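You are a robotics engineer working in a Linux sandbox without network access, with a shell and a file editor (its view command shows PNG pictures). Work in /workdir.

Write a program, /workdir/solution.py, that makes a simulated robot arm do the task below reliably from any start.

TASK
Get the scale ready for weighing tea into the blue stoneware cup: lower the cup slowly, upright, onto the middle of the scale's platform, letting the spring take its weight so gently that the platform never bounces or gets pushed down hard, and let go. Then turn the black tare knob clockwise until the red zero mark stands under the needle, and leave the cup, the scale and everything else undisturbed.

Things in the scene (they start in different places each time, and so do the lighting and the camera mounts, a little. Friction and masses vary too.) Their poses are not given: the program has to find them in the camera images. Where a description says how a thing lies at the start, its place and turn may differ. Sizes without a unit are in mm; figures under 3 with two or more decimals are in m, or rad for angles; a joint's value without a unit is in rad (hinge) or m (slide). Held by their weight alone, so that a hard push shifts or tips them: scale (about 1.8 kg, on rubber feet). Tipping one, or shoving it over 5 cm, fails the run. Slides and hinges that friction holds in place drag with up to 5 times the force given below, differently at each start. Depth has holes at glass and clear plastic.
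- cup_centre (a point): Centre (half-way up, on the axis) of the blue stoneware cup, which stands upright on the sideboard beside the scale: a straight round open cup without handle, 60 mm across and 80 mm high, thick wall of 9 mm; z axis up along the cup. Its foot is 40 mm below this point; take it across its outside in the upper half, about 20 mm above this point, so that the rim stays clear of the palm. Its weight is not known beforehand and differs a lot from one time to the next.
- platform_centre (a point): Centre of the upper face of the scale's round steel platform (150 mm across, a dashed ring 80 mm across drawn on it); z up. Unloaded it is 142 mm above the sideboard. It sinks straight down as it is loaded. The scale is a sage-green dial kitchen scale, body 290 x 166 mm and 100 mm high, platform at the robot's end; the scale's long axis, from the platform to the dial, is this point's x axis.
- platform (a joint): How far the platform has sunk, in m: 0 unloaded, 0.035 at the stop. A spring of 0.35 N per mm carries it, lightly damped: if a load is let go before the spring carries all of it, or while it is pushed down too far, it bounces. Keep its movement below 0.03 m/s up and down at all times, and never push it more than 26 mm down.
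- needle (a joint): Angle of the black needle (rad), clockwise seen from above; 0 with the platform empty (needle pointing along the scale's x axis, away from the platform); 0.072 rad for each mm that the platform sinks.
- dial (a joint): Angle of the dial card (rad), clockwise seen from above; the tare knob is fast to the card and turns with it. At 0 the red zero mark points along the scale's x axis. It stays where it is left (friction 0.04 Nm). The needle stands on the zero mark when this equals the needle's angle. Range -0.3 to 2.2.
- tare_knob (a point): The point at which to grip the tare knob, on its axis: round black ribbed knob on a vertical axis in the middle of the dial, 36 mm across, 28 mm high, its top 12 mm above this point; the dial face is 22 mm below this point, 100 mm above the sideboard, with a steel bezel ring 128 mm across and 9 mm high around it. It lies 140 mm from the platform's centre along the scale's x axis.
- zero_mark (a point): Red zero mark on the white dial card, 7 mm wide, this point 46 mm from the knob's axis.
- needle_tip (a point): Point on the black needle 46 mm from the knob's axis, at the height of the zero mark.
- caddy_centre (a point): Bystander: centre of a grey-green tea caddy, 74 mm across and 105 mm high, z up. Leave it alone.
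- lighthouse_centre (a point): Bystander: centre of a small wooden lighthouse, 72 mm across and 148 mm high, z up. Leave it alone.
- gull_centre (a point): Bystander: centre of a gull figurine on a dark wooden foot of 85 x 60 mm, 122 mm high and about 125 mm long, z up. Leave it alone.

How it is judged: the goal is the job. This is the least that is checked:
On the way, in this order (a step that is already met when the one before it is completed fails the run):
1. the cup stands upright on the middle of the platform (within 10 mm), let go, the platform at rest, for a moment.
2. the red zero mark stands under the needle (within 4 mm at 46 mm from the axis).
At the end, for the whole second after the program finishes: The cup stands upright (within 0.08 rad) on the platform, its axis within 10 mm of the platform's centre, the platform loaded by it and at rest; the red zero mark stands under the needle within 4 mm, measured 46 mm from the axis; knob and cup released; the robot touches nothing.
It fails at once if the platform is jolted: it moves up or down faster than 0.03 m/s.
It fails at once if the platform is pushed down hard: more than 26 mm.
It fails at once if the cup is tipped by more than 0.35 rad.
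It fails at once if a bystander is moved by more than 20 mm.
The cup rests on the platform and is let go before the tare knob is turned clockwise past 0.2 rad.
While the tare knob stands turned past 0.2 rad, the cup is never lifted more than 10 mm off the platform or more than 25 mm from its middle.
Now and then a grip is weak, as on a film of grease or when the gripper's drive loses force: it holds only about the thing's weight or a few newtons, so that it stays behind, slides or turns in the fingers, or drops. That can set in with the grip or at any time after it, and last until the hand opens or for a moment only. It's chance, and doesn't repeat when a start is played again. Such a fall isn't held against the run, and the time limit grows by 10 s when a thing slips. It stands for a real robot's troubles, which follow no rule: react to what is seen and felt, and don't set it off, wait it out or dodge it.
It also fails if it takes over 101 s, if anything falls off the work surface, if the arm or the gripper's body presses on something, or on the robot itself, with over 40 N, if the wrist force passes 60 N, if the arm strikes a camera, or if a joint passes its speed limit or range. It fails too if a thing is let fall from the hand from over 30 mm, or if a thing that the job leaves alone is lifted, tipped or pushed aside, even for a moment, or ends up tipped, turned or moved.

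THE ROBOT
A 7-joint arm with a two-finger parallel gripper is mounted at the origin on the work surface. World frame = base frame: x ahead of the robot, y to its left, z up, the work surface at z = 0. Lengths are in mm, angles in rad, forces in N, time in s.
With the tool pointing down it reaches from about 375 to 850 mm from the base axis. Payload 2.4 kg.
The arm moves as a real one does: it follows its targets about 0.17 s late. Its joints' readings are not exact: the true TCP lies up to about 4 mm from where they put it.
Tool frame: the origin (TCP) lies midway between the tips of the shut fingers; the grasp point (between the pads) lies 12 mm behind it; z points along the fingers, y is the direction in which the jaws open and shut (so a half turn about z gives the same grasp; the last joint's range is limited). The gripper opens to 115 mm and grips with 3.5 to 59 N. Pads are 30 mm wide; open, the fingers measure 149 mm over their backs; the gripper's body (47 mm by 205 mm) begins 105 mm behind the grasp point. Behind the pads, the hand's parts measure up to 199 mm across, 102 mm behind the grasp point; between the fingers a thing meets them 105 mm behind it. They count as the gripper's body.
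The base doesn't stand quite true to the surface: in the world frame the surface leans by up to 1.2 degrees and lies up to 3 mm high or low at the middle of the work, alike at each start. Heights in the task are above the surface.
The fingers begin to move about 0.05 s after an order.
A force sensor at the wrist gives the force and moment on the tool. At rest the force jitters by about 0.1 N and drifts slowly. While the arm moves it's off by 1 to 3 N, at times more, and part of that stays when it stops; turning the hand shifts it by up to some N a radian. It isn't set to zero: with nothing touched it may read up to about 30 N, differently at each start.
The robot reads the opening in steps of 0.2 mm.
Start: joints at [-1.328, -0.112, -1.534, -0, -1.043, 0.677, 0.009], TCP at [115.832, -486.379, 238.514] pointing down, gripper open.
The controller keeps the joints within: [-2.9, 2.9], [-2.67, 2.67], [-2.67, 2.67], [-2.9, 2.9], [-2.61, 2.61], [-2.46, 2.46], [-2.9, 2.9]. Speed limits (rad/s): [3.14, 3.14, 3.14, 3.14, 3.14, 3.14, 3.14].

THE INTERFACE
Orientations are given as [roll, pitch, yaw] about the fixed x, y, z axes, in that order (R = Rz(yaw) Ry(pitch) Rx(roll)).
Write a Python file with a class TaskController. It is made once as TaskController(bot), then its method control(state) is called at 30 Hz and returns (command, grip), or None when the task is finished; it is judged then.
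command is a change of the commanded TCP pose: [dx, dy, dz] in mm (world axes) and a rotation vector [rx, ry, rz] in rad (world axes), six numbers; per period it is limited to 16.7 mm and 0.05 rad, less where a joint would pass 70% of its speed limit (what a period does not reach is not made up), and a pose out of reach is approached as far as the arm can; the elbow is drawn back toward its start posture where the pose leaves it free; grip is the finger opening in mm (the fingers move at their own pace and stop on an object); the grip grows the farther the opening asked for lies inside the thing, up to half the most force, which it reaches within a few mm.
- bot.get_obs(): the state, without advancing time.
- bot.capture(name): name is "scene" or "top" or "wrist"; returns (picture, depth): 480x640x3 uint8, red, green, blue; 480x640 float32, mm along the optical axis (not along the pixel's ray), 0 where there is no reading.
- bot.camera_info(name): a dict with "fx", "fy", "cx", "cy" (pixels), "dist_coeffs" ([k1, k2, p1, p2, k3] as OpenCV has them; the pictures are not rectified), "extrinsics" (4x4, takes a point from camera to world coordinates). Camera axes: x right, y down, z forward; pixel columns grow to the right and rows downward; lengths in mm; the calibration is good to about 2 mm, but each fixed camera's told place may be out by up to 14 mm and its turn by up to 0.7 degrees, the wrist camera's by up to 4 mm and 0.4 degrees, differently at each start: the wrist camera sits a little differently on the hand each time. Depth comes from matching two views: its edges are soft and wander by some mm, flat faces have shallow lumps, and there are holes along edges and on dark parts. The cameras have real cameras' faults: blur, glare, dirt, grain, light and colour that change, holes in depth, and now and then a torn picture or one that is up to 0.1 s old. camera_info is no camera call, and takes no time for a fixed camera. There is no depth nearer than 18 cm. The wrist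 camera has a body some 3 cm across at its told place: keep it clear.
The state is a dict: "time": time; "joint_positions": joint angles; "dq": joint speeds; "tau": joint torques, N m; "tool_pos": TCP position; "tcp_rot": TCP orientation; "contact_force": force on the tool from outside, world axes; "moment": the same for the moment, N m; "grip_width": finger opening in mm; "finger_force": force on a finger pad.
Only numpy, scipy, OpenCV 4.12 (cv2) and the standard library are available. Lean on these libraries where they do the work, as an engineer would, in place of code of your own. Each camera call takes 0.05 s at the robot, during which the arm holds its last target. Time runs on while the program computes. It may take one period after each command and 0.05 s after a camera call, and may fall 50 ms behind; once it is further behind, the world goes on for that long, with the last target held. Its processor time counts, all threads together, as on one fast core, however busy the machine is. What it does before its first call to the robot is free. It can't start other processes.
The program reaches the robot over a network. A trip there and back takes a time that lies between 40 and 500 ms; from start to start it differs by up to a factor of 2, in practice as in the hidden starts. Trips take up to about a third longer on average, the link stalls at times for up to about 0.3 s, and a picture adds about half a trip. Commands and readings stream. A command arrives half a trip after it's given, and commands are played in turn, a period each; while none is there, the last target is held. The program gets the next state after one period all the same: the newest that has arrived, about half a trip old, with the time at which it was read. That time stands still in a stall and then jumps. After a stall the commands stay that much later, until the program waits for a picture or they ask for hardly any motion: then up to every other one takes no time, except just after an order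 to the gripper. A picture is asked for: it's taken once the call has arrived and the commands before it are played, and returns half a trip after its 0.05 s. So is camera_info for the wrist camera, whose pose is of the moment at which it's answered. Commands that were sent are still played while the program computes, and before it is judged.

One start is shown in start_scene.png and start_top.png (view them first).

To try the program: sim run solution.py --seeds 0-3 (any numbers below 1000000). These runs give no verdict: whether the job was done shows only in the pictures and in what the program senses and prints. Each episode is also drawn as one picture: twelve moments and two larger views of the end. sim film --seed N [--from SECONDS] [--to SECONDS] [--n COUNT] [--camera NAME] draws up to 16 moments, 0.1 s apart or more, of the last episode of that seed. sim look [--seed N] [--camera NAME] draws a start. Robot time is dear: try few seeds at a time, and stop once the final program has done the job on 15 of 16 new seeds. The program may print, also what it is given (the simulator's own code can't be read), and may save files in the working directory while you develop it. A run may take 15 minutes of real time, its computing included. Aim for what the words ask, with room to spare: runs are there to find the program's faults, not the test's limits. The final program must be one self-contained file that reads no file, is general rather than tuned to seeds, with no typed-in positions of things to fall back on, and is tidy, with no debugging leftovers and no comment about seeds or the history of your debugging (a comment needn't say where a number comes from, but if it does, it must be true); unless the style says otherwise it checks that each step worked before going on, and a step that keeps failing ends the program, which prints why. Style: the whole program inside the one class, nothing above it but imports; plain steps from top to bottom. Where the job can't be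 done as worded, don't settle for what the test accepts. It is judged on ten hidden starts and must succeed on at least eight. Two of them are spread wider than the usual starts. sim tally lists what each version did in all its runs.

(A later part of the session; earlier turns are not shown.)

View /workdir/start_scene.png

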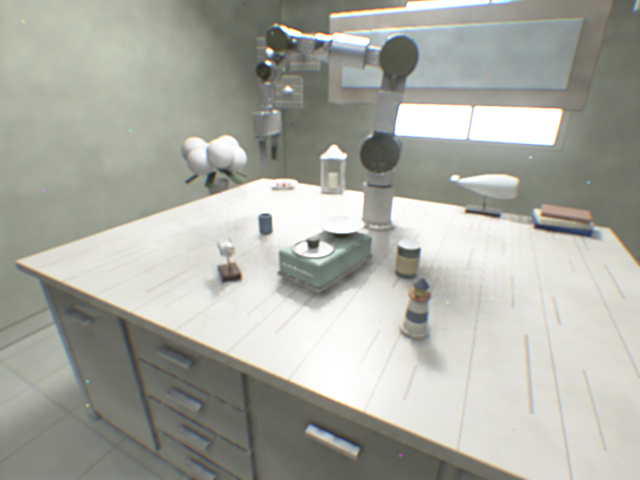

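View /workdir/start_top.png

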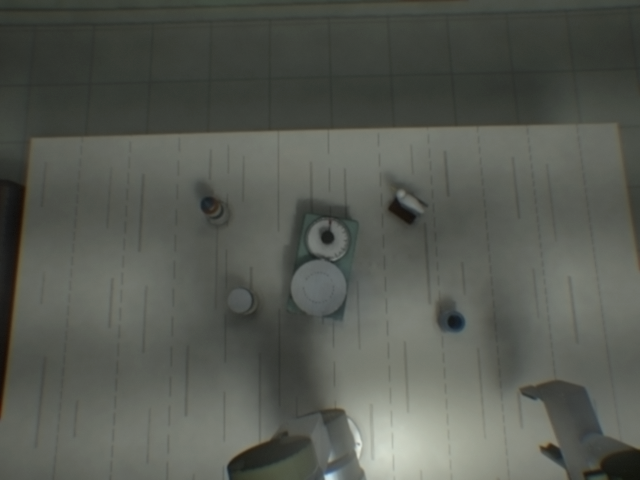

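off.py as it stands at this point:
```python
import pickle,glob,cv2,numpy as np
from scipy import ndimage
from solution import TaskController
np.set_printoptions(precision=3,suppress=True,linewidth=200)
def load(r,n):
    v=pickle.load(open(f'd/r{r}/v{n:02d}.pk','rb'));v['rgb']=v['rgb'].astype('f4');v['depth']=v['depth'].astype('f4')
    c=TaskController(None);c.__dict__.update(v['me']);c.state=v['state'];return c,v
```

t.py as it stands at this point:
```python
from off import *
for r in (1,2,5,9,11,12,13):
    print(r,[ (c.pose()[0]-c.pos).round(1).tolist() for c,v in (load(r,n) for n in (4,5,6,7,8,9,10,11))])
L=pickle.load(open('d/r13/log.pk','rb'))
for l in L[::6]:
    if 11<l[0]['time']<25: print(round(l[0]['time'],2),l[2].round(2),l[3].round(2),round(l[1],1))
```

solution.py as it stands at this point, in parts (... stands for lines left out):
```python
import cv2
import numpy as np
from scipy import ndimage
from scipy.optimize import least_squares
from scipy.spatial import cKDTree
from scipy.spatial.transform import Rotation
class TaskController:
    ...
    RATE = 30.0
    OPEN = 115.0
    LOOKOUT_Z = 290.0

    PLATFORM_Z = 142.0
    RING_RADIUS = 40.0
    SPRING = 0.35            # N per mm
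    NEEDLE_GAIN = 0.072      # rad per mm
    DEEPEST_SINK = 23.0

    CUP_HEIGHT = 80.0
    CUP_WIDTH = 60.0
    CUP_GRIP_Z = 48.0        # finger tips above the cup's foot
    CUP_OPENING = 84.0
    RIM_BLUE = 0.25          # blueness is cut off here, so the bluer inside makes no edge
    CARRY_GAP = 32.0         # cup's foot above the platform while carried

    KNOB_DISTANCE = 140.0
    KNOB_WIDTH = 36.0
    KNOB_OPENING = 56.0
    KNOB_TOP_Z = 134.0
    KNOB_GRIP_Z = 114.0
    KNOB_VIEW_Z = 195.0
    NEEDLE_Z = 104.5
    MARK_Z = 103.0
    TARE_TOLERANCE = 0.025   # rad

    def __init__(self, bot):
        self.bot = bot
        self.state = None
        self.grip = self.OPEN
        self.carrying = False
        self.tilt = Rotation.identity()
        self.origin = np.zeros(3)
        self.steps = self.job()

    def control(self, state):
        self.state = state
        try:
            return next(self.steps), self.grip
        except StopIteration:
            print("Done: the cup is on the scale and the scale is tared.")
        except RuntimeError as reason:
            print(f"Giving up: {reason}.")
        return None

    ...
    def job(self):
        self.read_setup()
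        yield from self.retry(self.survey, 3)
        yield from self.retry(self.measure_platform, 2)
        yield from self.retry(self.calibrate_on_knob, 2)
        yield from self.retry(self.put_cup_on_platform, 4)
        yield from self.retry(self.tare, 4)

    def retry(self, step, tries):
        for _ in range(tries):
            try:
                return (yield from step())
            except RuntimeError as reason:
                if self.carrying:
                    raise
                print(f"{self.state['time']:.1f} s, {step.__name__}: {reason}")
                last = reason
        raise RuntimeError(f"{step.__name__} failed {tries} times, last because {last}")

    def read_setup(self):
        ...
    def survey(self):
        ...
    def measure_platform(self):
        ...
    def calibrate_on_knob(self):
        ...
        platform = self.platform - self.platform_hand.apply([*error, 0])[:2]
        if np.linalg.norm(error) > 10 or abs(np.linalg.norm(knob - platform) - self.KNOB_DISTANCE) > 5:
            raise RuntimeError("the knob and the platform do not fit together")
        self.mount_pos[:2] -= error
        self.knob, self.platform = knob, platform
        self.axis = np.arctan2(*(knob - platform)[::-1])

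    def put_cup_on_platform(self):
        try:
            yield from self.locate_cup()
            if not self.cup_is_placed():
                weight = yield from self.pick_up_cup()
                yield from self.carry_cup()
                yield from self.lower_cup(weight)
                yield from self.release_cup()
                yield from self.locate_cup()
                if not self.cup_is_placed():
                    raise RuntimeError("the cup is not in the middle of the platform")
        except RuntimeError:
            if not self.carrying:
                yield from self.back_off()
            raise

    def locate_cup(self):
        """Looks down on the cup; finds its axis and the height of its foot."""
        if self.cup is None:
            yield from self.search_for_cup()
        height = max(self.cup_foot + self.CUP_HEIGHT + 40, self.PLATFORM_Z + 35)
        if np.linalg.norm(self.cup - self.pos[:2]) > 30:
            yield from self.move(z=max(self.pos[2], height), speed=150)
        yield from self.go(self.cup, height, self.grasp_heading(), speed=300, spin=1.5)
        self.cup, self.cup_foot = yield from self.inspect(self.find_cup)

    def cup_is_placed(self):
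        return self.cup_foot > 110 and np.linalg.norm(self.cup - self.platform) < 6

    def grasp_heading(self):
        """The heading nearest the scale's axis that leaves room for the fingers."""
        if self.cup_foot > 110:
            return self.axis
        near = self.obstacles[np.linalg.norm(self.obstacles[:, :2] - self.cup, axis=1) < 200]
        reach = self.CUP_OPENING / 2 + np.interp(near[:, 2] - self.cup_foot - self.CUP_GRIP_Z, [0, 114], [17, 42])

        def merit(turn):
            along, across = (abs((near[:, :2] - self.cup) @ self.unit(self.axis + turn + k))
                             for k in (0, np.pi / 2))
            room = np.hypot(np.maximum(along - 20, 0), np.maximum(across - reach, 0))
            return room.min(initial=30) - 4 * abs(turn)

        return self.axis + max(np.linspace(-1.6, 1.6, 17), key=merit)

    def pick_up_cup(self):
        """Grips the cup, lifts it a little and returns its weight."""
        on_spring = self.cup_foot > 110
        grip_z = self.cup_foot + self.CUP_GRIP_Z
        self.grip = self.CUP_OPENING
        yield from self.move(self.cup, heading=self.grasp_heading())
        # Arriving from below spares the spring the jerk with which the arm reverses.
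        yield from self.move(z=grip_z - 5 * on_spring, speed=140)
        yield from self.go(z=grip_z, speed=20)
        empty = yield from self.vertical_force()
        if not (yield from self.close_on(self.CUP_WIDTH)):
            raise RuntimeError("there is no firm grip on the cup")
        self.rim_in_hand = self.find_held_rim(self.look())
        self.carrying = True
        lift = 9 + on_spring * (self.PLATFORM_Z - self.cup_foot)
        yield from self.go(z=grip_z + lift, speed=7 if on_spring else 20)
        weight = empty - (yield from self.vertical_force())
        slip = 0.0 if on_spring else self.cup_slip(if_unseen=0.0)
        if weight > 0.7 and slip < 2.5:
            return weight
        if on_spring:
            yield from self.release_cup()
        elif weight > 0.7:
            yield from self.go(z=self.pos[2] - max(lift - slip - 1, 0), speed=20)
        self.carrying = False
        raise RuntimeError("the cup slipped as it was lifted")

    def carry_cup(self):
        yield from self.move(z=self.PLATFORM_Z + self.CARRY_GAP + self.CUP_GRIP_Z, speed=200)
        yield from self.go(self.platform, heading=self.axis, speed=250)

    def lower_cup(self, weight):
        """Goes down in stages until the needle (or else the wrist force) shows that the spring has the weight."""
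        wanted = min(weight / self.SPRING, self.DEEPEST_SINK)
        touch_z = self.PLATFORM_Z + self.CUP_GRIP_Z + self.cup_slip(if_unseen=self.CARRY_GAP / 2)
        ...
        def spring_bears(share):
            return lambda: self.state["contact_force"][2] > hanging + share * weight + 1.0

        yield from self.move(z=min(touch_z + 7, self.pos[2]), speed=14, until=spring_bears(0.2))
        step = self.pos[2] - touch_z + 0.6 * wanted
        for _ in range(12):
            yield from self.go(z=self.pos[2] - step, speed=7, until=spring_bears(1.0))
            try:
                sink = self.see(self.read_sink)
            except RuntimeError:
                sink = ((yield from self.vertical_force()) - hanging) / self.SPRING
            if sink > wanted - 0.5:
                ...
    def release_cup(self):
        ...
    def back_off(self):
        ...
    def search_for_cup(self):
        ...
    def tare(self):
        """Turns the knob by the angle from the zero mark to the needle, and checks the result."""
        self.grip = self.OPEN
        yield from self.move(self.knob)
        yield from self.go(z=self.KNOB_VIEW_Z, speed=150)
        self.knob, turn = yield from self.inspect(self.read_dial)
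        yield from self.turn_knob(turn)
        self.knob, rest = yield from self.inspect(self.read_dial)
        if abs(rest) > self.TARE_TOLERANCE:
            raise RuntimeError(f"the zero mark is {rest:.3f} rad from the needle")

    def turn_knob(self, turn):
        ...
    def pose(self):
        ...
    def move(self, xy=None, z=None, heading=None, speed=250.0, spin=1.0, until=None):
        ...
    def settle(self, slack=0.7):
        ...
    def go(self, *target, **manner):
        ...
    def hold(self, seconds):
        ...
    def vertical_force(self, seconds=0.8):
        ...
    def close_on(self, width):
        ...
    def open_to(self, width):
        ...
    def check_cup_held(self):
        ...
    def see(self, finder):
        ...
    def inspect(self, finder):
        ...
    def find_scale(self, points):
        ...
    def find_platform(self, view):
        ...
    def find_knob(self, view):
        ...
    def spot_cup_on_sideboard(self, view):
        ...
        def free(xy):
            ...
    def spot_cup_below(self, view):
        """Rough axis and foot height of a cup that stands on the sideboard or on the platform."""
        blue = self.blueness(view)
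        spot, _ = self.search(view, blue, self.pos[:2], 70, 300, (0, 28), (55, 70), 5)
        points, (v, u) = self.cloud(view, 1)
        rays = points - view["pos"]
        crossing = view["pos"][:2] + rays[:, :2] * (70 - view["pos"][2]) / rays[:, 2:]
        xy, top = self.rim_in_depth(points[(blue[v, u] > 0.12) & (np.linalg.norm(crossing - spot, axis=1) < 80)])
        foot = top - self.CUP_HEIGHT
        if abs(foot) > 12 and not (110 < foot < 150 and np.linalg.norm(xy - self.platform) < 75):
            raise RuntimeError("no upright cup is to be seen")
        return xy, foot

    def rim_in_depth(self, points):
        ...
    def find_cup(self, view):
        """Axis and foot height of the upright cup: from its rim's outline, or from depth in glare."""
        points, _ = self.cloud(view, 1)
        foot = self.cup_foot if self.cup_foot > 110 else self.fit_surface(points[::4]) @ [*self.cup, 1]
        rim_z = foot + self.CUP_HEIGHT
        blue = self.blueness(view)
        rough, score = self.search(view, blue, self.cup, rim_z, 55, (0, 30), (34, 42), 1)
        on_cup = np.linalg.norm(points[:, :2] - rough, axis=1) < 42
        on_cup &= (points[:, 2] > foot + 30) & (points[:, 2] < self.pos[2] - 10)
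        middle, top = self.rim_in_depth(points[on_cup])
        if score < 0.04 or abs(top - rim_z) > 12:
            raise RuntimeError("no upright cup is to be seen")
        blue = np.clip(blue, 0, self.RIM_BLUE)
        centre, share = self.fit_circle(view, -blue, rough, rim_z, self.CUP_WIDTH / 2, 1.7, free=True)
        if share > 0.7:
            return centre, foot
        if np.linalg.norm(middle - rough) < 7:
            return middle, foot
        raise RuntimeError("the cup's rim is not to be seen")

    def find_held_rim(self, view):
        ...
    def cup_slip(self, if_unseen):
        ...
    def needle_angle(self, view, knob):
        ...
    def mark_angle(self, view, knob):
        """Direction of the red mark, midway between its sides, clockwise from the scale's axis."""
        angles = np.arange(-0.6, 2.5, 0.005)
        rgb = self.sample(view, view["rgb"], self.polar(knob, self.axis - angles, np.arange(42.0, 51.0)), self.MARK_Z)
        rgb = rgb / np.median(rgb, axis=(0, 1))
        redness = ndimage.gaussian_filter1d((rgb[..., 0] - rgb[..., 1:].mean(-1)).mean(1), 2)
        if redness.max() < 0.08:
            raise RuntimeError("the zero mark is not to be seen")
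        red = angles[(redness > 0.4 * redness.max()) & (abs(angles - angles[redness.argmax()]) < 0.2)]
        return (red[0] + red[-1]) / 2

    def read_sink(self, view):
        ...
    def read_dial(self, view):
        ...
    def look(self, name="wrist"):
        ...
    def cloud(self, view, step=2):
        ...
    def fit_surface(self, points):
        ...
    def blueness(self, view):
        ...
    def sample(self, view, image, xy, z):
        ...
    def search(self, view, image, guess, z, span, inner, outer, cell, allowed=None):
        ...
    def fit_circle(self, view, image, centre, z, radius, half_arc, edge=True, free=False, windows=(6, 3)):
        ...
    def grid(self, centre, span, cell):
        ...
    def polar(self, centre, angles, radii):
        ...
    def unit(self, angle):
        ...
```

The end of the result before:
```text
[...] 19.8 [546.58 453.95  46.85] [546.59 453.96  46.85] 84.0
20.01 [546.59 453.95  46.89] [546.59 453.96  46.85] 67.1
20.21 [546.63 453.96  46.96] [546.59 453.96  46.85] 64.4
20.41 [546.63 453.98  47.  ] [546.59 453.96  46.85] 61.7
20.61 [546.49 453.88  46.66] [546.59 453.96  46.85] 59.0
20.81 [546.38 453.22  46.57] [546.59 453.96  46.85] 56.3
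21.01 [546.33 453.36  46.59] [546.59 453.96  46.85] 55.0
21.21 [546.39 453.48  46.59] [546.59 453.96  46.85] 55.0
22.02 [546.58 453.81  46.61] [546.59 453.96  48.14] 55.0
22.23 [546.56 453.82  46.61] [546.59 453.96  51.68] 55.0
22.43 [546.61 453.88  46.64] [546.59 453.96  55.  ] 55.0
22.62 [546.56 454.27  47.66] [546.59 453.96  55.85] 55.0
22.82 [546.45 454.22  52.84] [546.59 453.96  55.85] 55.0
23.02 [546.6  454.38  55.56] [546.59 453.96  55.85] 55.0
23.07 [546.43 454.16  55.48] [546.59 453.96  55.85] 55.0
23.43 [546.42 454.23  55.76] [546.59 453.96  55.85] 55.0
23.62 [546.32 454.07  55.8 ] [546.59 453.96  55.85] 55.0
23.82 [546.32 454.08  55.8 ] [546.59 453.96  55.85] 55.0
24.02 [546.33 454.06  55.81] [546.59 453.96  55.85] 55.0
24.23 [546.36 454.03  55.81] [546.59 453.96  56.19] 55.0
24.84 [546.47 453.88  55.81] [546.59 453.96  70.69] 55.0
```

```bash
cd /workdir; python3 - <<'E'
s=open('solution.py').read()
def rep(a,b):
    global s
    assert s.count(a)==1,a
    s=s.replace(a,b)
def between(a,b,new):
    global s
    i=s.index(a);j=s.index(b,i);s=s[:i]+new+s[j:]
rep("        self.carrying = False\n        self.tilt","        self.carrying = False\n        self.cup_toppled = False\n        self.tilt")
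rep('''    def retry(self, step, tries):
''','''    def retry(self, step, tries):
        """Repeats a failed step, unless the cup is still in the hand or lies on its side."""
''')
rep("                if self.carrying:\n                    raise","                if self.carrying or self.cup_toppled:\n                    raise")
rep('''        if self.cup is None:
            yield from self.search_for_cup()
''','''        if self.cup is None:
            yield from self.search_for_cup()
        self.cup_toppled = self.cup_foot < -12
        if self.cup_toppled:
            raise RuntimeError("the cup has fallen on its side")
''')
rep("of a cup that stands on the sideboard or on the platform.","of the cup; one that lies on its side gives a foot below zero.")
rep('''        if abs(foot) > 12 and not (110 < foot < 150 and np.linalg.norm(xy - self.platform) < 75):
            raise RuntimeError("no upright cup is to be seen")''','''        on_platform = self.ON_SPRING < foot < 150 and np.linalg.norm(xy - self.platform) < 75
        if not (on_platform or -26 < foot < 12):
            raise RuntimeError("the cup is not below the hand")''')
s=s.replace("self.cup_foot > 110","self.cup_foot > self.ON_SPRING")
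rep("    DEEPEST_SINK = 23.0\n","    DEEPEST_SINK = 23.0\n    ON_SPRING = 110.0        # a cup whose foot is above this stands on the platform\n")
rep("            if sink > wanted - 0.5:","            if sink > wanted - 0.5 or spring_bears(1.0)():")
rep('''        yield from self.retry(self.put_cup_on_platform, 4)
        yield from self.retry(self.tare, 4)
''','''        yield from self.retry(self.put_cup_on_platform, 4)
        rest = yield from self.retry(self.tare, 4)
        print(f"Done: the cup stands {np.linalg.norm(self.cup - self.platform):.1f} mm from the platform's middle, "
              f"the zero mark {abs(rest) * self.MARK_RADIUS:.1f} mm from the needle.")
''')
rep('''        except StopIteration:
            print("Done: the cup is on the scale and the scale is tared.")
        except RuntimeError as reason:
            print(f"Giving up: {reason}.")
        return None''','''        except StopIteration:
            return None
        except RuntimeError as reason:
            print(f"Giving up: {reason}.")
            return None''')
rep('''rad from the needle")
''','''rad from the needle")
        return rest
''')
rep("    MARK_Z = 103.0\n","    MARK_Z = 103.0\n    MARK_RADIUS = 46.0\n")
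rep('''        rgb = self.sample(view, view["rgb"], self.polar(knob, self.axis - angles, np.arange(42.0, 51.0)), self.MARK_Z)
''','''        places = self.polar(knob, self.axis - angles, self.MARK_RADIUS + np.arange(-4, 5))
        rgb = self.sample(view, view["rgb"], places, self.MARK_Z)
''')
rep('''    def put_cup_on_platform(self):
''','''    def put_cup_on_platform(self):
        """Takes the cup from wherever it stands to the platform's middle, and checks the result."""
''')
rep('''    def carry_cup(self):
''','''    def carry_cup(self):
        """Goes up and across, ending with the dial in the wrist camera's view."""
''')
rep('''        foot = self.cup_foot if self.cup_foot > self.ON_SPRING else self.fit_surface(points[::4]) @ [*self.cup, 1]
''','''        foot = self.cup_foot
        if foot < self.ON_SPRING:
            foot = self.fit_surface(points[::4]) @ [*self.cup, 1]
''')
open('solution.py','w').write(s)
E
cat > t.py <<'E'
from off import *
for r,n in((12,13),(13,9),(12,9),(11,14)):
    c,v=load(r,n);print(c.spot_cup_below(v))
E
python3 t.py; sed -n 1,330p solution.py; awk 'length>120' solution.py
```

```text
(array([ 404.547, -337.852]), np.float64(-20.98251640811536))
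(array([480.884, 492.152]), np.float64(-20.12291295223372))
(array([ 352.385, -277.393]), np.float64(-1.0270387111934696))
(array([508.717,  54.857]), np.float64(128.00824522297438))
import cv2
import numpy as np
from scipy import ndimage
from scipy.optimize import least_squares
from scipy.spatial import cKDTree
from scipy.spatial.transform import Rotation


class TaskController:
    """Stands the cup on the spring scale and tares the scale.

    The steps are generators that yield one motion command per period and raise
    RuntimeError when a check fails. Places are in mm in the sideboard's frame (z = 0 on
    its surface). The hand always points down; its heading is the direction, seen from
    above, from the fingers to the wrist camera.
    """

    RATE = 30.0
    OPEN = 115.0
    LOOKOUT_Z = 290.0

    PLATFORM_Z = 142.0
    RING_RADIUS = 40.0
    SPRING = 0.35            # N per mm
    NEEDLE_GAIN = 0.072      # rad per mm
    DEEPEST_SINK = 23.0
    ON_SPRING = 110.0        # a cup whose foot is above this stands on the platform

    CUP_HEIGHT = 80.0
    CUP_WIDTH = 60.0
    CUP_GRIP_Z = 48.0        # finger tips above the cup's foot
    CUP_OPENING = 84.0
    RIM_BLUE = 0.25          # blueness is cut off here, so the bluer inside makes no edge
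    CARRY_GAP = 32.0         # cup's foot above the platform while carried

    KNOB_DISTANCE = 140.0
    KNOB_WIDTH = 36.0
    KNOB_OPENING = 56.0
    KNOB_TOP_Z = 134.0
    KNOB_GRIP_Z = 114.0
    KNOB_VIEW_Z = 195.0
    NEEDLE_Z = 104.5
    MARK_Z = 103.0
    MARK_RADIUS = 46.0
    TARE_TOLERANCE = 0.025   # rad

    def __init__(self, bot):
        self.bot = bot
        self.state = None
        self.grip = self.OPEN
        self.carrying = False
        self.cup_toppled = False
        self.tilt = Rotation.identity()
        self.origin = np.zeros(3)
        self.steps = self.job()

    def control(self, state):
        self.state = state
        try:
            return next(self.steps), self.grip
        except StopIteration:
            return None
        except RuntimeError as reason:
            print(f"Giving up: {reason}.")
            return None

    # ------------------------------------------------------------------ the job

    def job(self):
        self.read_setup()
        yield from self.retry(self.survey, 3)
        yield from self.retry(self.measure_platform, 2)
        yield from self.retry(self.calibrate_on_knob, 2)
        yield from self.retry(self.put_cup_on_platform, 4)
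        rest = yield from self.retry(self.tare, 4)
        print(f"Done: the cup stands {np.linalg.norm(self.cup - self.platform):.1f} mm from the platform's middle, "
              f"the zero mark {abs(rest) * self.MARK_RADIUS:.1f} mm from the needle.")

    def retry(self, step, tries):
        """Repeats a failed step, unless the cup is still in the hand or lies on its side."""
        for _ in range(tries):
            try:
                return (yield from step())
            except RuntimeError as reason:
                if self.carrying or self.cup_toppled:
                    raise
                print(f"{self.state['time']:.1f} s, {step.__name__}: {reason}")
                last = reason
        raise RuntimeError(f"{step.__name__} failed {tries} times, last because {last}")

    def read_setup(self):
        """Notes the start pose, the lenses and how the wrist camera sits on the hand."""
        self.cameras = {name: self.bot.camera_info(name) for name in ("top", "wrist")}
        self.pos, self.rot = self.pose()
        self.heading = np.arctan2(*self.rot.apply([-1, 0, 0])[1::-1])
        self.home = (self.pos[:2], self.heading)
        wrist = np.asarray(self.cameras["wrist"]["extrinsics"])
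        self.mount_pos = self.rot.inv().apply(wrist[:3, 3] - self.pos)
        self.mount_rot = self.rot.inv() * Rotation.from_matrix(wrist[:3, :3])

    def survey(self):
        """Rough places of the scale, the cup and the obstacles, from the top camera."""
        yield from self.hold(0.1)
        view = self.look("top")
        points, _ = self.cloud(view)
        points[:, 2] -= np.c_[points[:, :2], np.ones(len(points))] @ self.fit_surface(points)
        centre, self.axis = self.find_scale(points)
        self.platform = centre - self.KNOB_DISTANCE / 2 * self.unit(self.axis)
        self.obstacles = points[(points[:, 2] > 35) & (points[:, 2] < 180)]
        self.cup, self.cup_foot = self.spot_cup_on_sideboard(view), 0.0
        self.obstacles = self.obstacles[np.linalg.norm(self.obstacles[:, :2] - self.cup, axis=1) > 52]

    def measure_platform(self):
        """Takes the sideboard's plane as the frame, and finds the platform in it."""
        yield from self.move(self.platform, self.PLATFORM_Z + 85, self.axis, speed=420)
        yield from self.settle(slack=8.0)
        yield from self.hold(0.3)
        a, b, c = self.fit_surface(self.cloud(self.look())[0])
        self.origin = self.origin + self.tilt.apply([0, 0, c])
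        self.tilt = self.tilt * Rotation.align_vectors([[-a, -b, 1]], [[0, 0, 1]])[0]
        self.pos, self.rot = self.pose()
        self.platform = yield from self.inspect(self.find_platform)
        self.platform_hand = self.rot
        self.knob = self.platform + self.KNOB_DISTANCE * self.unit(self.axis)

    def calibrate_on_knob(self):
        """The camera's mounting error turns with the hand; two headings tell it from the knob's place."""
        rows, seen = [], []
        for turn in (-0.7, 0.7):
            yield from self.go(self.knob, self.KNOB_VIEW_Z, self.axis + turn, spin=1.5)
            self.knob = yield from self.inspect(self.find_knob)
            seen.append(self.knob)
            rows.append(np.c_[np.eye(2), self.pose()[1].as_matrix()[:2, :2]])
        knob, error = np.linalg.solve(np.vstack(rows), np.hstack(seen)).reshape(2, 2)
        platform = self.platform - self.platform_hand.apply([*error, 0])[:2]
        if np.linalg.norm(error) > 10 or abs(np.linalg.norm(knob - platform) - self.KNOB_DISTANCE) > 5:
            raise RuntimeError("the knob and the platform do not fit together")
        self.mount_pos[:2] -= error
        self.knob, self.platform = knob, platform
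        self.axis = np.arctan2(*(knob - platform)[::-1])

    def put_cup_on_platform(self):
        """Takes the cup from wherever it stands to the platform's middle, and checks the result."""
        try:
            yield from self.locate_cup()
            if not self.cup_is_placed():
                weight = yield from self.pick_up_cup()
                yield from self.carry_cup()
                yield from self.lower_cup(weight)
                yield from self.release_cup()
                yield from self.locate_cup()
                if not self.cup_is_placed():
                    raise RuntimeError("the cup is not in the middle of the platform")
        except RuntimeError:
            if not self.carrying:
                yield from self.back_off()
            raise

    def locate_cup(self):
        """Looks down on the cup; finds its axis and the height of its foot."""
        if self.cup is None:
            yield from self.search_for_cup()
        self.cup_toppled = self.cup_foot < -12
        if self.cup_toppled:
            raise RuntimeError("the cup has fallen on its side")
        height = max(self.cup_foot + self.CUP_HEIGHT + 40, self.PLATFORM_Z + 35)
        if np.linalg.norm(self.cup - self.pos[:2]) > 30:
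            yield from self.move(z=max(self.pos[2], height), speed=150)
        yield from self.go(self.cup, height, self.grasp_heading(), speed=300, spin=1.5)
        self.cup, self.cup_foot = yield from self.inspect(self.find_cup)

    def cup_is_placed(self):
        return self.cup_foot > self.ON_SPRING and np.linalg.norm(self.cup - self.platform) < 6

    def grasp_heading(self):
        """The heading nearest the scale's axis that leaves room for the fingers."""
        if self.cup_foot > self.ON_SPRING:
            return self.axis
        near = self.obstacles[np.linalg.norm(self.obstacles[:, :2] - self.cup, axis=1) < 200]
        reach = self.CUP_OPENING / 2 + np.interp(near[:, 2] - self.cup_foot - self.CUP_GRIP_Z, [0, 114], [17, 42])

        def merit(turn):
            along, across = (abs((near[:, :2] - self.cup) @ self.unit(self.axis + turn + k))
                             for k in (0, np.pi / 2))
            room = np.hypot(np.maximum(along - 20, 0), np.maximum(across - reach, 0))
            return room.min(initial=30) - 4 * abs(turn)

        return self.axis + max(np.linspace(-1.6, 1.6, 17), key=merit)

    def pick_up_cup(self):
        """Grips the cup, lifts it a little and returns its weight."""
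        on_spring = self.cup_foot > self.ON_SPRING
        grip_z = self.cup_foot + self.CUP_GRIP_Z
        self.grip = self.CUP_OPENING
        yield from self.move(self.cup, heading=self.grasp_heading())
        # Arriving from below spares the spring the jerk with which the arm reverses.
        yield from self.move(z=grip_z - 5 * on_spring, speed=140)
        yield from self.go(z=grip_z, speed=20)
        empty = yield from self.vertical_force()
        if not (yield from self.close_on(self.CUP_WIDTH)):
            raise RuntimeError("there is no firm grip on the cup")
        self.rim_in_hand = self.find_held_rim(self.look())
        self.carrying = True
        lift = 9 + on_spring * (self.PLATFORM_Z - self.cup_foot)
        yield from self.go(z=grip_z + lift, speed=7 if on_spring else 20)
        weight = empty - (yield from self.vertical_force())
        slip = 0.0 if on_spring else self.cup_slip(if_unseen=0.0)
        if weight > 0.7 and slip < 2.5:
            return weight
        if on_spring:
            yield from self.release_cup()
        elif weight > 0.7:
            yield from self.go(z=self.pos[2] - max(lift - slip - 1, 0), speed=20)
        self.carrying = False
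        raise RuntimeError("the cup slipped as it was lifted")

    def carry_cup(self):
        """Goes up and across, ending with the dial in the wrist camera's view."""
        yield from self.move(z=self.PLATFORM_Z + self.CARRY_GAP + self.CUP_GRIP_Z, speed=200)
        yield from self.go(self.platform, heading=self.axis, speed=250)

    def lower_cup(self, weight):
        """Goes down in stages until the needle (or else the wrist force) shows that the spring has the weight."""
        wanted = min(weight / self.SPRING, self.DEEPEST_SINK)
        touch_z = self.PLATFORM_Z + self.CUP_GRIP_Z + self.cup_slip(if_unseen=self.CARRY_GAP / 2)
        hanging = yield from self.vertical_force(0.3)

        def spring_bears(share):
            return lambda: self.state["contact_force"][2] > hanging + share * weight + 1.0

        yield from self.move(z=min(touch_z + 7, self.pos[2]), speed=14, until=spring_bears(0.2))
        step = self.pos[2] - touch_z + 0.6 * wanted
        for _ in range(12):
            yield from self.go(z=self.pos[2] - step, speed=7, until=spring_bears(1.0))
            try:
                sink = self.see(self.read_sink)
            except RuntimeError:
                sink = ((yield from self.vertical_force()) - hanging) / self.SPRING
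            if sink > wanted - 0.5 or spring_bears(1.0)():
                self.cup, self.cup_foot = self.platform, self.PLATFORM_Z - sink
                return
            step = wanted - sink if sink > 0.7 else 0.7 * wanted
        raise RuntimeError("the spring does not take the cup's weight")

    def release_cup(self):
        """Lets the grip fade, so that what load is left passes to the spring gradually."""
        self.carrying = False
        width = self.state["grip_width"]
        self.grip = width - 0.4
        yield from self.hold(0.2)
        while self.grip < width + 2.0 and (self.state["finger_force"] > 0.1 or self.grip < width + 0.3):
            self.grip += (0.6 if self.state["finger_force"] > 16 else 0.22) / self.RATE
            yield np.zeros(6)
        yield from self.open_to(self.CUP_OPENING)

    def back_off(self):
        """After a mishap: opens the hand and rises to where the cup can be looked for."""
        yield from self.open_to(self.CUP_OPENING)
        yield from self.move(z=self.LOOKOUT_Z, speed=200)
        yield from self.open_to(self.OPEN)
        yield from self.settle()
        self.cup = None

    def search_for_cup(self):
        """Finds a cup that got away: from where the hand is, else with the top camera."""
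        try:
            self.cup, self.cup_foot = self.see(self.spot_cup_below)
        except RuntimeError:
            yield from self.go(self.home[0], heading=self.home[1], speed=420)
            self.cup, self.cup_foot = self.spot_cup_on_sideboard(self.look("top")), 0.0

    def tare(self):
        """Turns the knob by the angle from the zero mark to the needle, and checks the result."""
        self.grip = self.OPEN
        yield from self.move(self.knob)
        yield from self.go(z=self.KNOB_VIEW_Z, speed=150)
        self.knob, turn = yield from self.inspect(self.read_dial)
        yield from self.turn_knob(turn)
        self.knob, rest = yield from self.inspect(self.read_dial)
        if abs(rest) > self.TARE_TOLERANCE:
            raise RuntimeError(f"the zero mark is {rest:.3f} rad from the needle")
        return rest

    def turn_knob(self, turn):
        """Grips, turns clockwise and withdraws; the jaws stay across the scale, away from the cup."""
        self.grip = self.KNOB_OPENING
        yield from self.move(self.knob, heading=self.axis + turn / 2)
        yield from self.go(z=self.KNOB_GRIP_Z, speed=100)
        if (yield from self.close_on(self.KNOB_WIDTH)):
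            yield from self.go(heading=self.heading - turn, spin=0.7)
        yield from self.open_to(self.KNOB_OPENING)
        yield from self.move(z=self.KNOB_VIEW_Z, speed=150)
        yield from self.open_to(self.OPEN)
        yield from self.settle()

    # ------------------------------------------------------------------ arm and gripper

    def pose(self):
        """The TCP's measured place and orientation."""
        back = self.tilt.inv()
        return (back.apply(self.state["tool_pos"] - self.origin),
                back * Rotation.from_euler("xyz", self.state["tcp_rot"]))

    def move(self, xy=None, z=None, heading=None, speed=250.0, spin=1.0, until=None):
        """Smooth move along an arc about the base; speed and spin are the peak rates."""
        start, start_rot = self.pos, self.rot
        goal = np.r_[start[:2] if xy is None else xy, start[2] if z is None else z]
        if heading is not None:
            self.heading = heading
        goal_rot = Rotation.from_euler("xyz", [np.pi, 0.0, self.heading + np.pi])
        turn = (goal_rot * start_rot.inv()).as_rotvec()
        length, angle = np.linalg.norm(goal - start), np.linalg.norm(turn)
        duration = max(1.5 * length / speed, 1.5 * angle / spin, np.sqrt(length / 120), np.sqrt(angle))
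        a, b = complex(*start[:2]), complex(*goal[:2])
        for t in np.linspace(0, 1, int(duration * self.RATE) + 2)[1:]:
            if until is not None and until():
                return
            u = t * t * (3 - 2 * t)
            c = a * (b / a) ** u
            pos = np.array([c.real, c.imag, start[2] + u * (goal[2] - start[2])])
            rot = Rotation.from_rotvec(u * turn) * start_rot
            command = self.tilt.apply([pos - self.pos, (rot * self.rot.inv()).as_rotvec()]).ravel()
            self.pos, self.rot = pos, rot
            yield command
            self.check_cup_held()

    def settle(self, slack=0.7):
        """Waits for the arm to arrive and stand still."""
        deadline = self.state["time"] + 1.6
        recent = []
```

```bash
cd /workdir; sim run solution.py --seeds 100-103; sim run solution.py --seeds 104-107
```

```text
seed 100: ran (55.42 s, 0.41 s of it while the program computed)
  peaks (forces smoothed over 0.04 s; joint_speed as a share of its limit): {'wrist_N': 4.29, 'joint_speed': 0.47}
  printed:
    Done: the cup stands 1.3 mm from the platform's middle, the zero mark 0.1 mm from the needle.
seed 101: ran (54.53 s, 0.42 s of it while the program computed)
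  peaks (forces smoothed over 0.04 s; joint_speed as a share of its limit): {'wrist_N': 3.04, 'joint_speed': 0.47}
  printed:
    Done: the cup stands 0.4 mm from the platform's middle, the zero mark 0.0 mm from the needle.
seed 102: ran (54.98 s, 0.42 s of it while the program computed)
  peaks (forces smoothed over 0.04 s; joint_speed as a share of its limit): {'wrist_N': 6.16, 'joint_speed': 0.59}
  printed:
    Done: the cup stands 0.6 mm from the platform's middle, the zero mark 0.3 mm from the needle.
seed 103: ran (69.53 s, 0.46 s of it while the program computed)
  peaks (forces smoothed over 0.04 s; joint_speed as a share of its limit): {'wrist_N': 6.28, 'joint_speed': 0.45}
  printed:
    25.9 s, put_cup_on_platform: the cup slipped as it was lifted
    Done: the cup stands 0.5 mm from the platform's middle, the zero mark 0.0 mm from the needle.
seed 100 drawn, picture: /workdir/pics/film_28_100.png
seed 101 drawn, picture: /workdir/pics/film_28_101.png
seed 102 drawn, picture: /workdir/pics/film_28_102.png
seed 103 drawn, picture: /workdir/pics/film_28_103.png
4 run
seed 104: ran (58.21 s, 0.41 s of it while the program computed)
  peaks (forces smoothed over 0.04 s; joint_speed as a share of its limit): {'wrist_N': 6.62, 'joint_speed': 0.47}
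  printed:
    Done: the cup stands 0.9 mm from the platform's middle, the zero mark 0.1 mm from the needle.
seed 105: ran (54.43 s, 0.4 s of it while the program computed)
  peaks (forces smoothed over 0.04 s; joint_speed as a share of its limit): {'wrist_N': 6.03, 'joint_speed': 0.57}
  printed:
    Done: the cup stands 0.2 mm from the platform's middle, the zero mark 0.1 mm from the needle.
seed 106: ran (55.53 s, 0.47 s of it while the program computed)
  peaks (forces smoothed over 0.04 s; joint_speed as a share of its limit): {'wrist_N': 4.53, 'joint_speed': 0.46}
  printed:
    Done: the cup stands 0.1 mm from the platform's middle, the zero mark 0.0 mm from the needle.
seed 107: ran (53.76 s, 0.42 s of it while the program computed)
  peaks (forces smoothed over 0.04 s; joint_speed as a share of its limit): {'wrist_N': 5.71, 'joint_speed': 0.47}
  printed:
    Done: the cup stands 0.3 mm from the platform's middle, the zero mark 0.0 mm from the needle.
seed 104 drawn, picture: /workdir/pics/film_32_104.png
seed 105 drawn, picture: /workdir/pics/film_32_105.png
seed 106 drawn, picture: /workdir/pics/film_32_106.png
seed 107 drawn, picture: /workdir/pics/film_32_107.png
4 run
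```

```bash
cd /workdir; sim film --seed 107 --from 27 --to 38.25 --n 16 --camera wrist; ls -t pics | head -1; cp pics/$(ls -t pics | head -1) m.png
```

View /workdir/m.png

```text
picture: /workdir/pics/part_0_107.png
part_0_107.png
```

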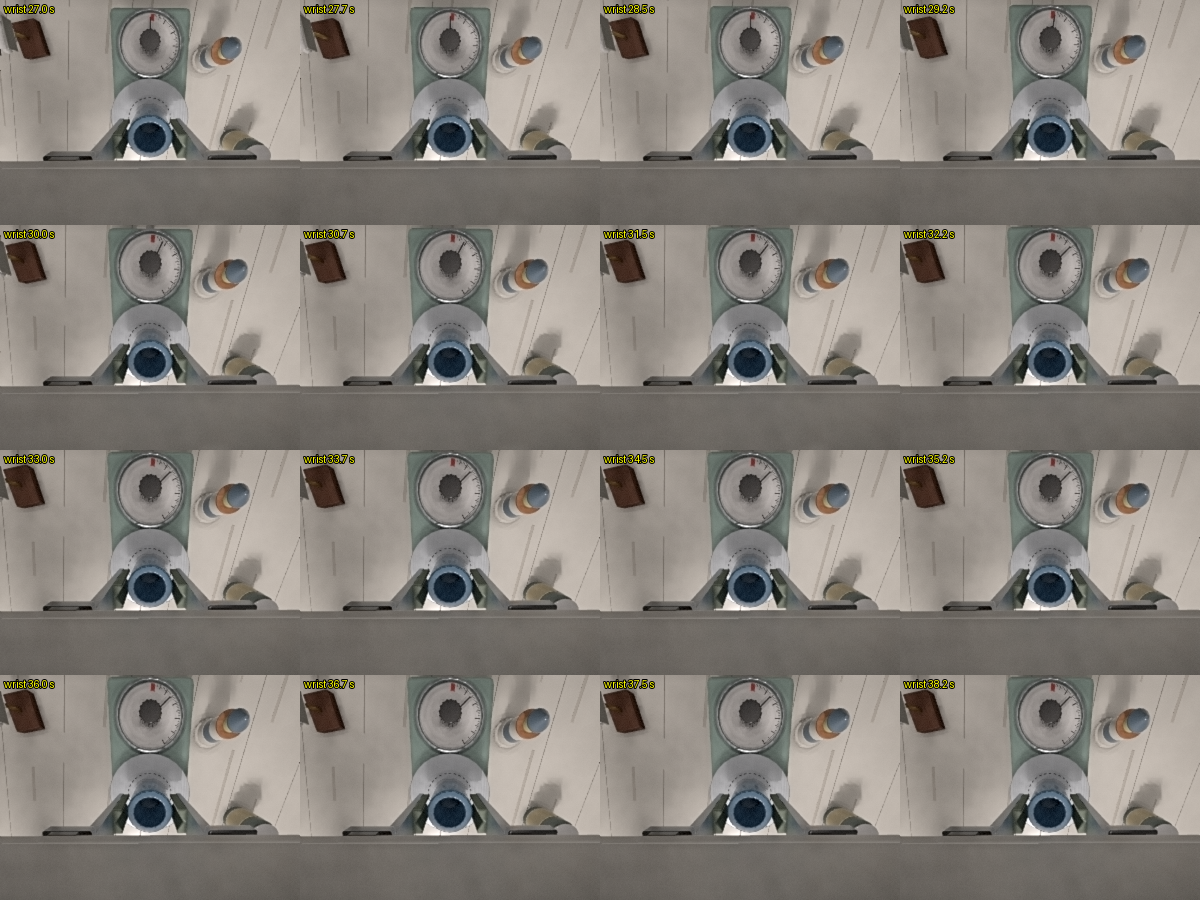

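```bash
cd /workdir; sim run solution.py --seeds 108-111 | grep -v drawn; sim run solution.py --seeds 112-115 | grep -v drawn; python3 - <<'E'
import cv2,glob,numpy as np
ims=[]
for s in range(100,116):
    im=cv2.imread(sorted(glob.glob(f'pics/film_*_{s}.png'))[-1])
    a=cv2.resize(im[675+120:675+320,190:410],None,fx=1.35,fy=1.35,interpolation=cv2.INTER_CUBIC)
    b=cv2.resize(im[450+50:450+185,900+70:900+240],(200,135));c=cv2.resize(im[50:185,70:240],(200,135))
    ims.append(cv2.putText(np.hstack([a,np.vstack([c,b])]),str(s),(5,20),0,.7,(0,0,255),2))
cv2.imwrite('m.png',np.vstack([np.hstack(ims[i:i+4]) for i in range(0,16,4)]))
E
```

View /workdir/m.png

```text
seed 108: ran (67.1 s, 0.46 s of it while the program computed)
  peaks (forces smoothed over 0.04 s; joint_speed as a share of its limit): {'wrist_N': 3.26, 'joint_speed': 0.47}
  printed:
    26.1 s, put_cup_on_platform: the cup slipped as it was lifted
    Done: the cup stands 0.8 mm from the platform's middle, the zero mark 0.5 mm from the needle.
seed 109: ran (54.24 s, 0.42 s of it while the program computed)
  peaks (forces smoothed over 0.04 s; joint_speed as a share of its limit): {'wrist_N': 5.4, 'joint_speed': 0.46}
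  printed:
    Done: the cup stands 2.0 mm from the platform's middle, the zero mark 0.3 mm from the needle.
seed 110: ran (66.76 s, 0.47 s of it while the program computed)
  peaks (forces smoothed over 0.04 s; joint_speed as a share of its limit): {'wrist_N': 4.7, 'joint_speed': 0.46}
  printed:
    21.9 s, put_cup_on_platform: no upright cup is to be seen
    Done: the cup stands 1.4 mm from the platform's middle, the zero mark 0.1 mm from the needle.
seed 111: ran (59.63 s, 0.4 s of it while the program computed)
  peaks (forces smoothed over 0.04 s; joint_speed as a share of its limit): {'wrist_N': 6.32, 'joint_speed': 0.45}
  printed:
    Done: the cup stands 0.8 mm from the platform's middle, the zero mark 0.1 mm from the needle.
4 run
seed 112: ran (54.9 s, 0.43 s of it while the program computed)
  peaks (forces smoothed over 0.04 s; joint_speed as a share of its limit): {'wrist_N': 4.89, 'joint_speed': 0.47}
  printed:
    Done: the cup stands 0.5 mm from the platform's middle, the zero mark 0.1 mm from the needle.
seed 113: ran (62.83 s, 0.44 s of it while the program computed)
  peaks (forces smoothed over 0.04 s; joint_speed as a share of its limit): {'wrist_N': 6.7, 'joint_speed': 0.46}
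  printed:
    Done: the cup stands 0.7 mm from the platform's middle, the zero mark 0.3 mm from the needle.
seed 114: ran (55.59 s, 0.43 s of it while the program computed)
  peaks (forces smoothed over 0.04 s; joint_speed as a share of its limit): {'wrist_N': 5.28, 'joint_speed': 0.46}
  printed:
    Done: the cup stands 0.6 mm from the platform's middle, the zero mark 0.3 mm from the needle.
seed 115: ran (56.01 s, 0.44 s of it while the program computed)
  peaks (forces smoothed over 0.04 s; joint_speed as a share of its limit): {'wrist_N': 6.46, 'joint_speed': 0.46}
  printed:
    Done: the cup stands 0.1 mm from the platform's middle, the zero mark 0.1 mm from the needle.
4 run
```

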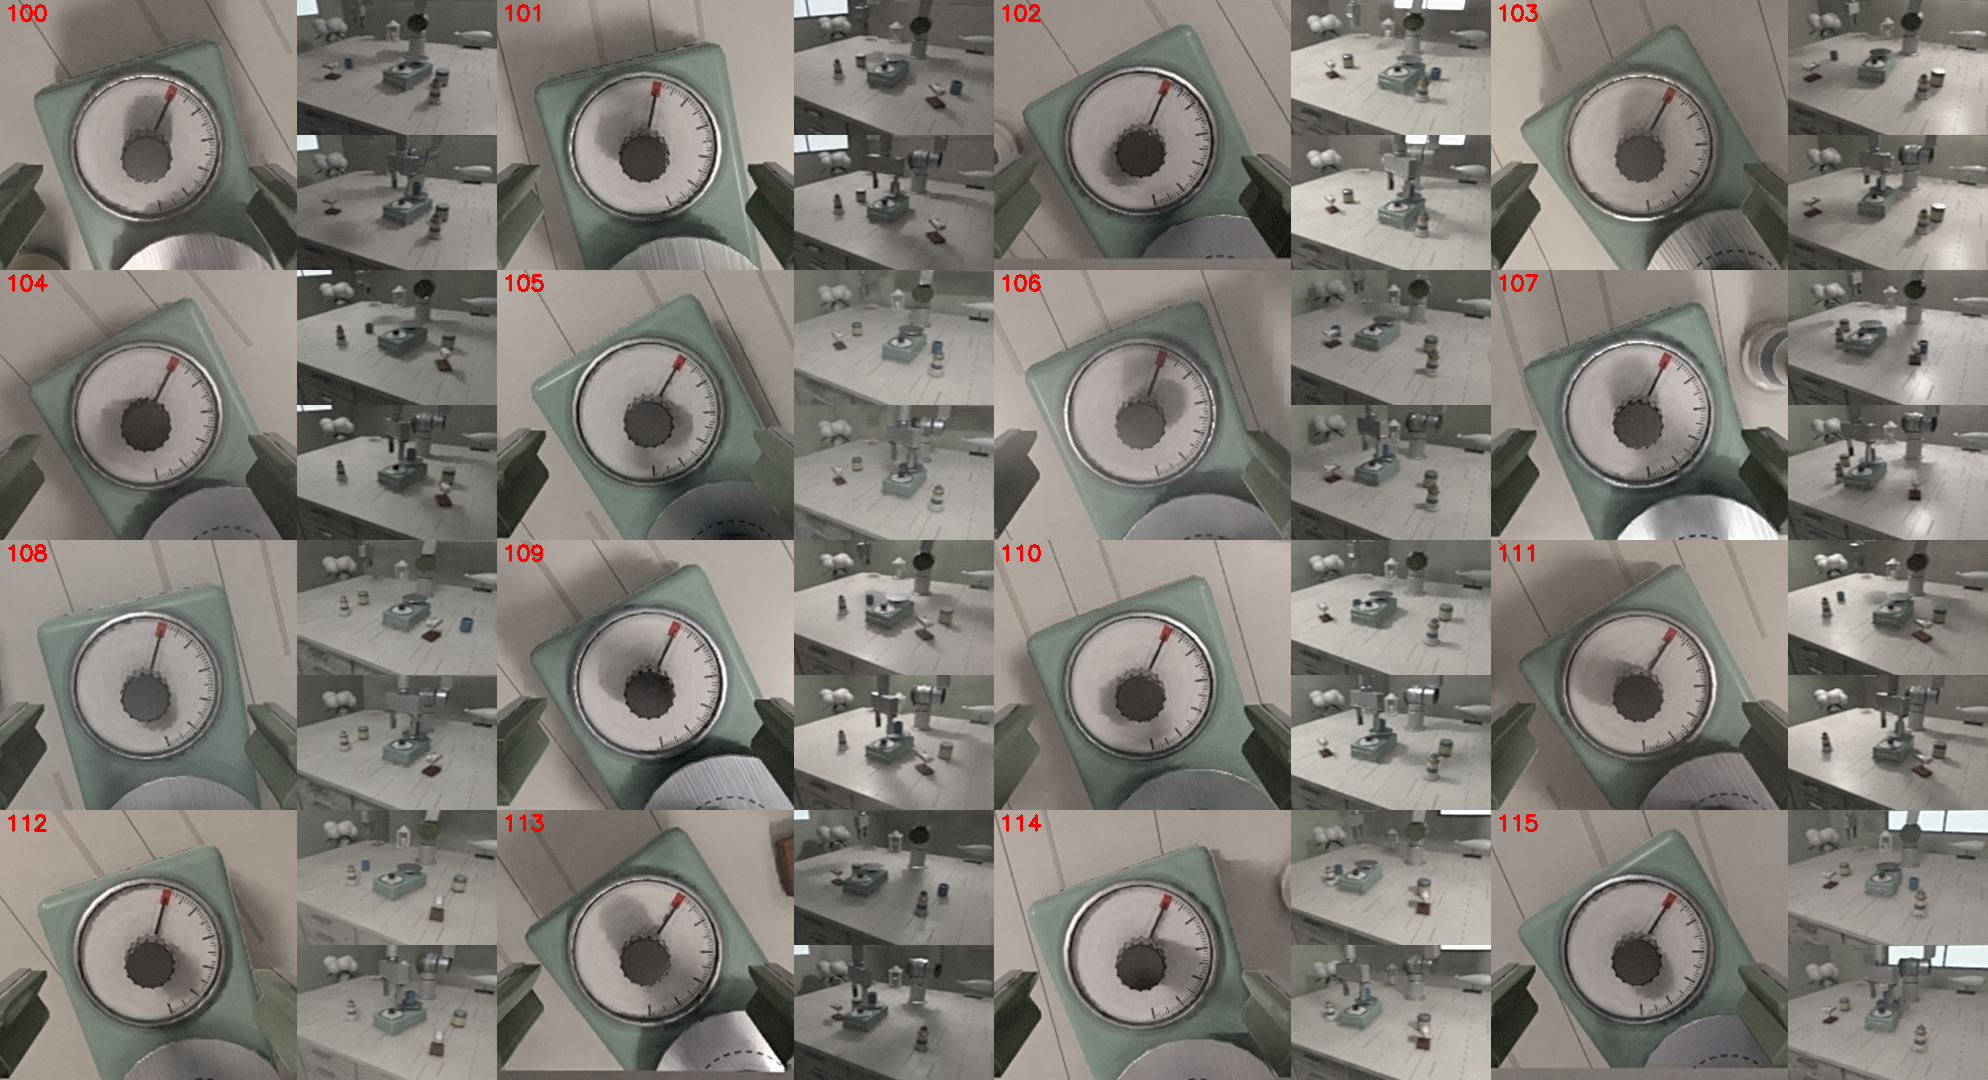

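```bash
cd /workdir; sim film --seed 110 --from 11 --to 30 --n 12 --camera wrist; cp pics/$(ls -t pics | head -1) m.png; sim look --seed 110 --camera top; cp pics/$(ls -t pics | head -1) m2.png; sim tally
```

View /workdir/m.png

View /workdir/m2.png

```text
picture: /workdir/pics/part_1_110.png
picture: /workdir/pics/look_8.png
version 1, probe.py: 1 runs, on seeds 1; peak wrist force 1 N, highest fall 0 mm, largest shift of a thing to be left alone 0 mm
version 2, probe2.py: 8 runs, on seeds 2-9; peak wrist force 0 N, highest fall 0 mm, largest shift of a thing to be left alone 0 mm
version 3, dev.py: 1 runs, on seeds 1; peak wrist force 5 N, highest fall 0 mm, largest shift of a thing to be left alone 0 mm
version 4, dev.py: 1 runs, on seeds 2; peak wrist force 7 N, highest fall 0 mm, largest shift of a thing to be left alone 0 mm
version 5, dev.py: 1 runs, on seeds 3; peak wrist force 5 N, highest fall 0 mm, largest shift of a thing to be left alone 0 mm
version 6, dev.py: 6 runs, on seeds 4-9; peak wrist force 7 N, highest fall 0 mm, largest shift of a thing to be left alone 0 mm
version 7, dev.py: 1 runs, on seeds 6; peak wrist force 3 N, highest fall 0 mm, largest shift of a thing to be left alone 0 mm
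version 8, dev.py: 1 runs, on seeds 10; peak wrist force 4 N, highest fall 0 mm, largest shift of a thing to be left alone 0 mm
version 9, dev.py: 1 runs, on seeds 11; peak wrist force 0 N, highest fall 0 mm, largest shift of a thing to be left alone 0 mm
version 10, dev.py: 1 runs, on seeds 12; peak wrist force 6 N, highest fall 0 mm, largest shift of a thing to be left alone 0 mm
version 11, dev.py: 2 runs, on seeds 11,13; peak wrist force 7 N, highest fall 140 mm, largest shift of a thing to be left alone 0 mm
version 12, solution.py as it stands: 16 runs, on seeds 100-115; peak wrist force 7 N, highest fall 0 mm, largest shift of a thing to be left alone 0 mm
```

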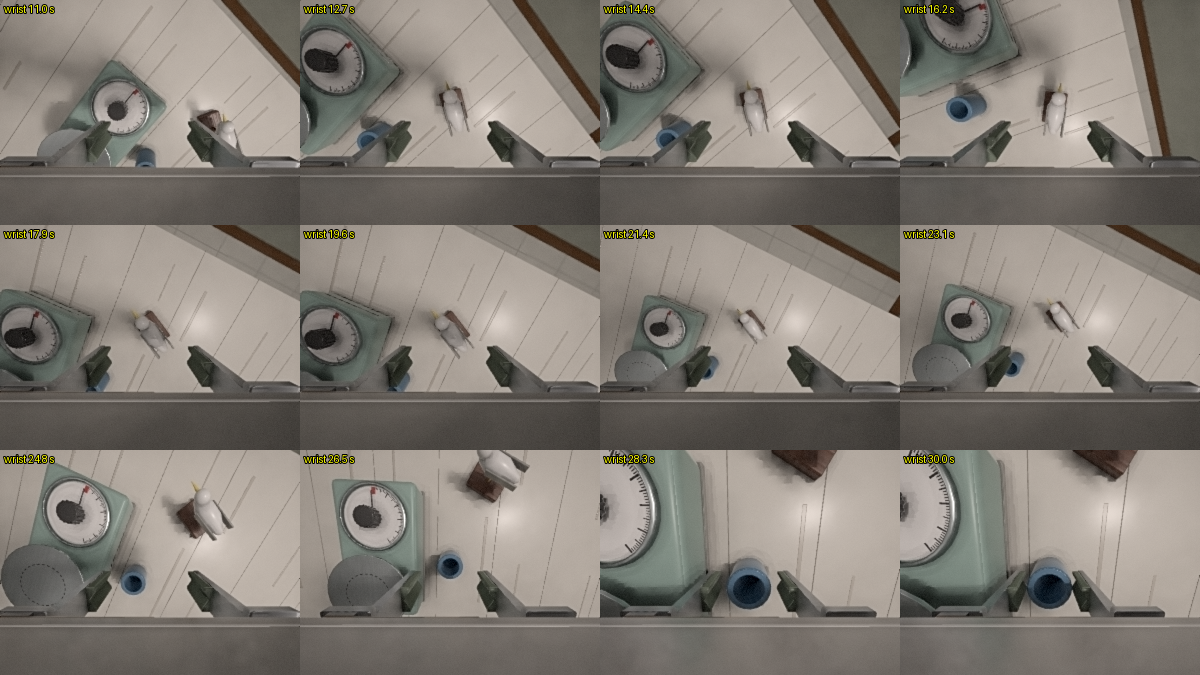

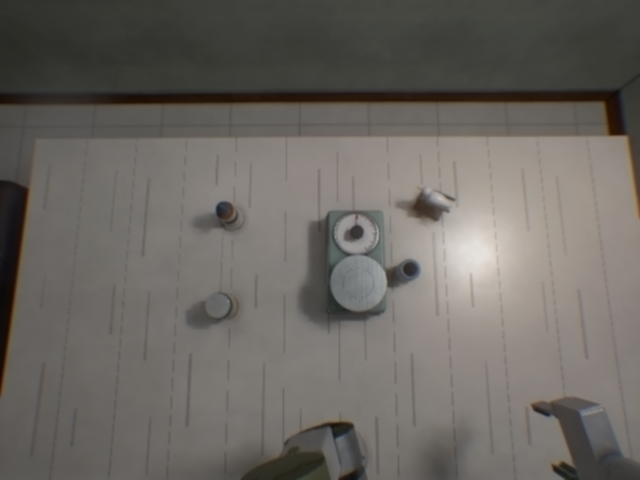

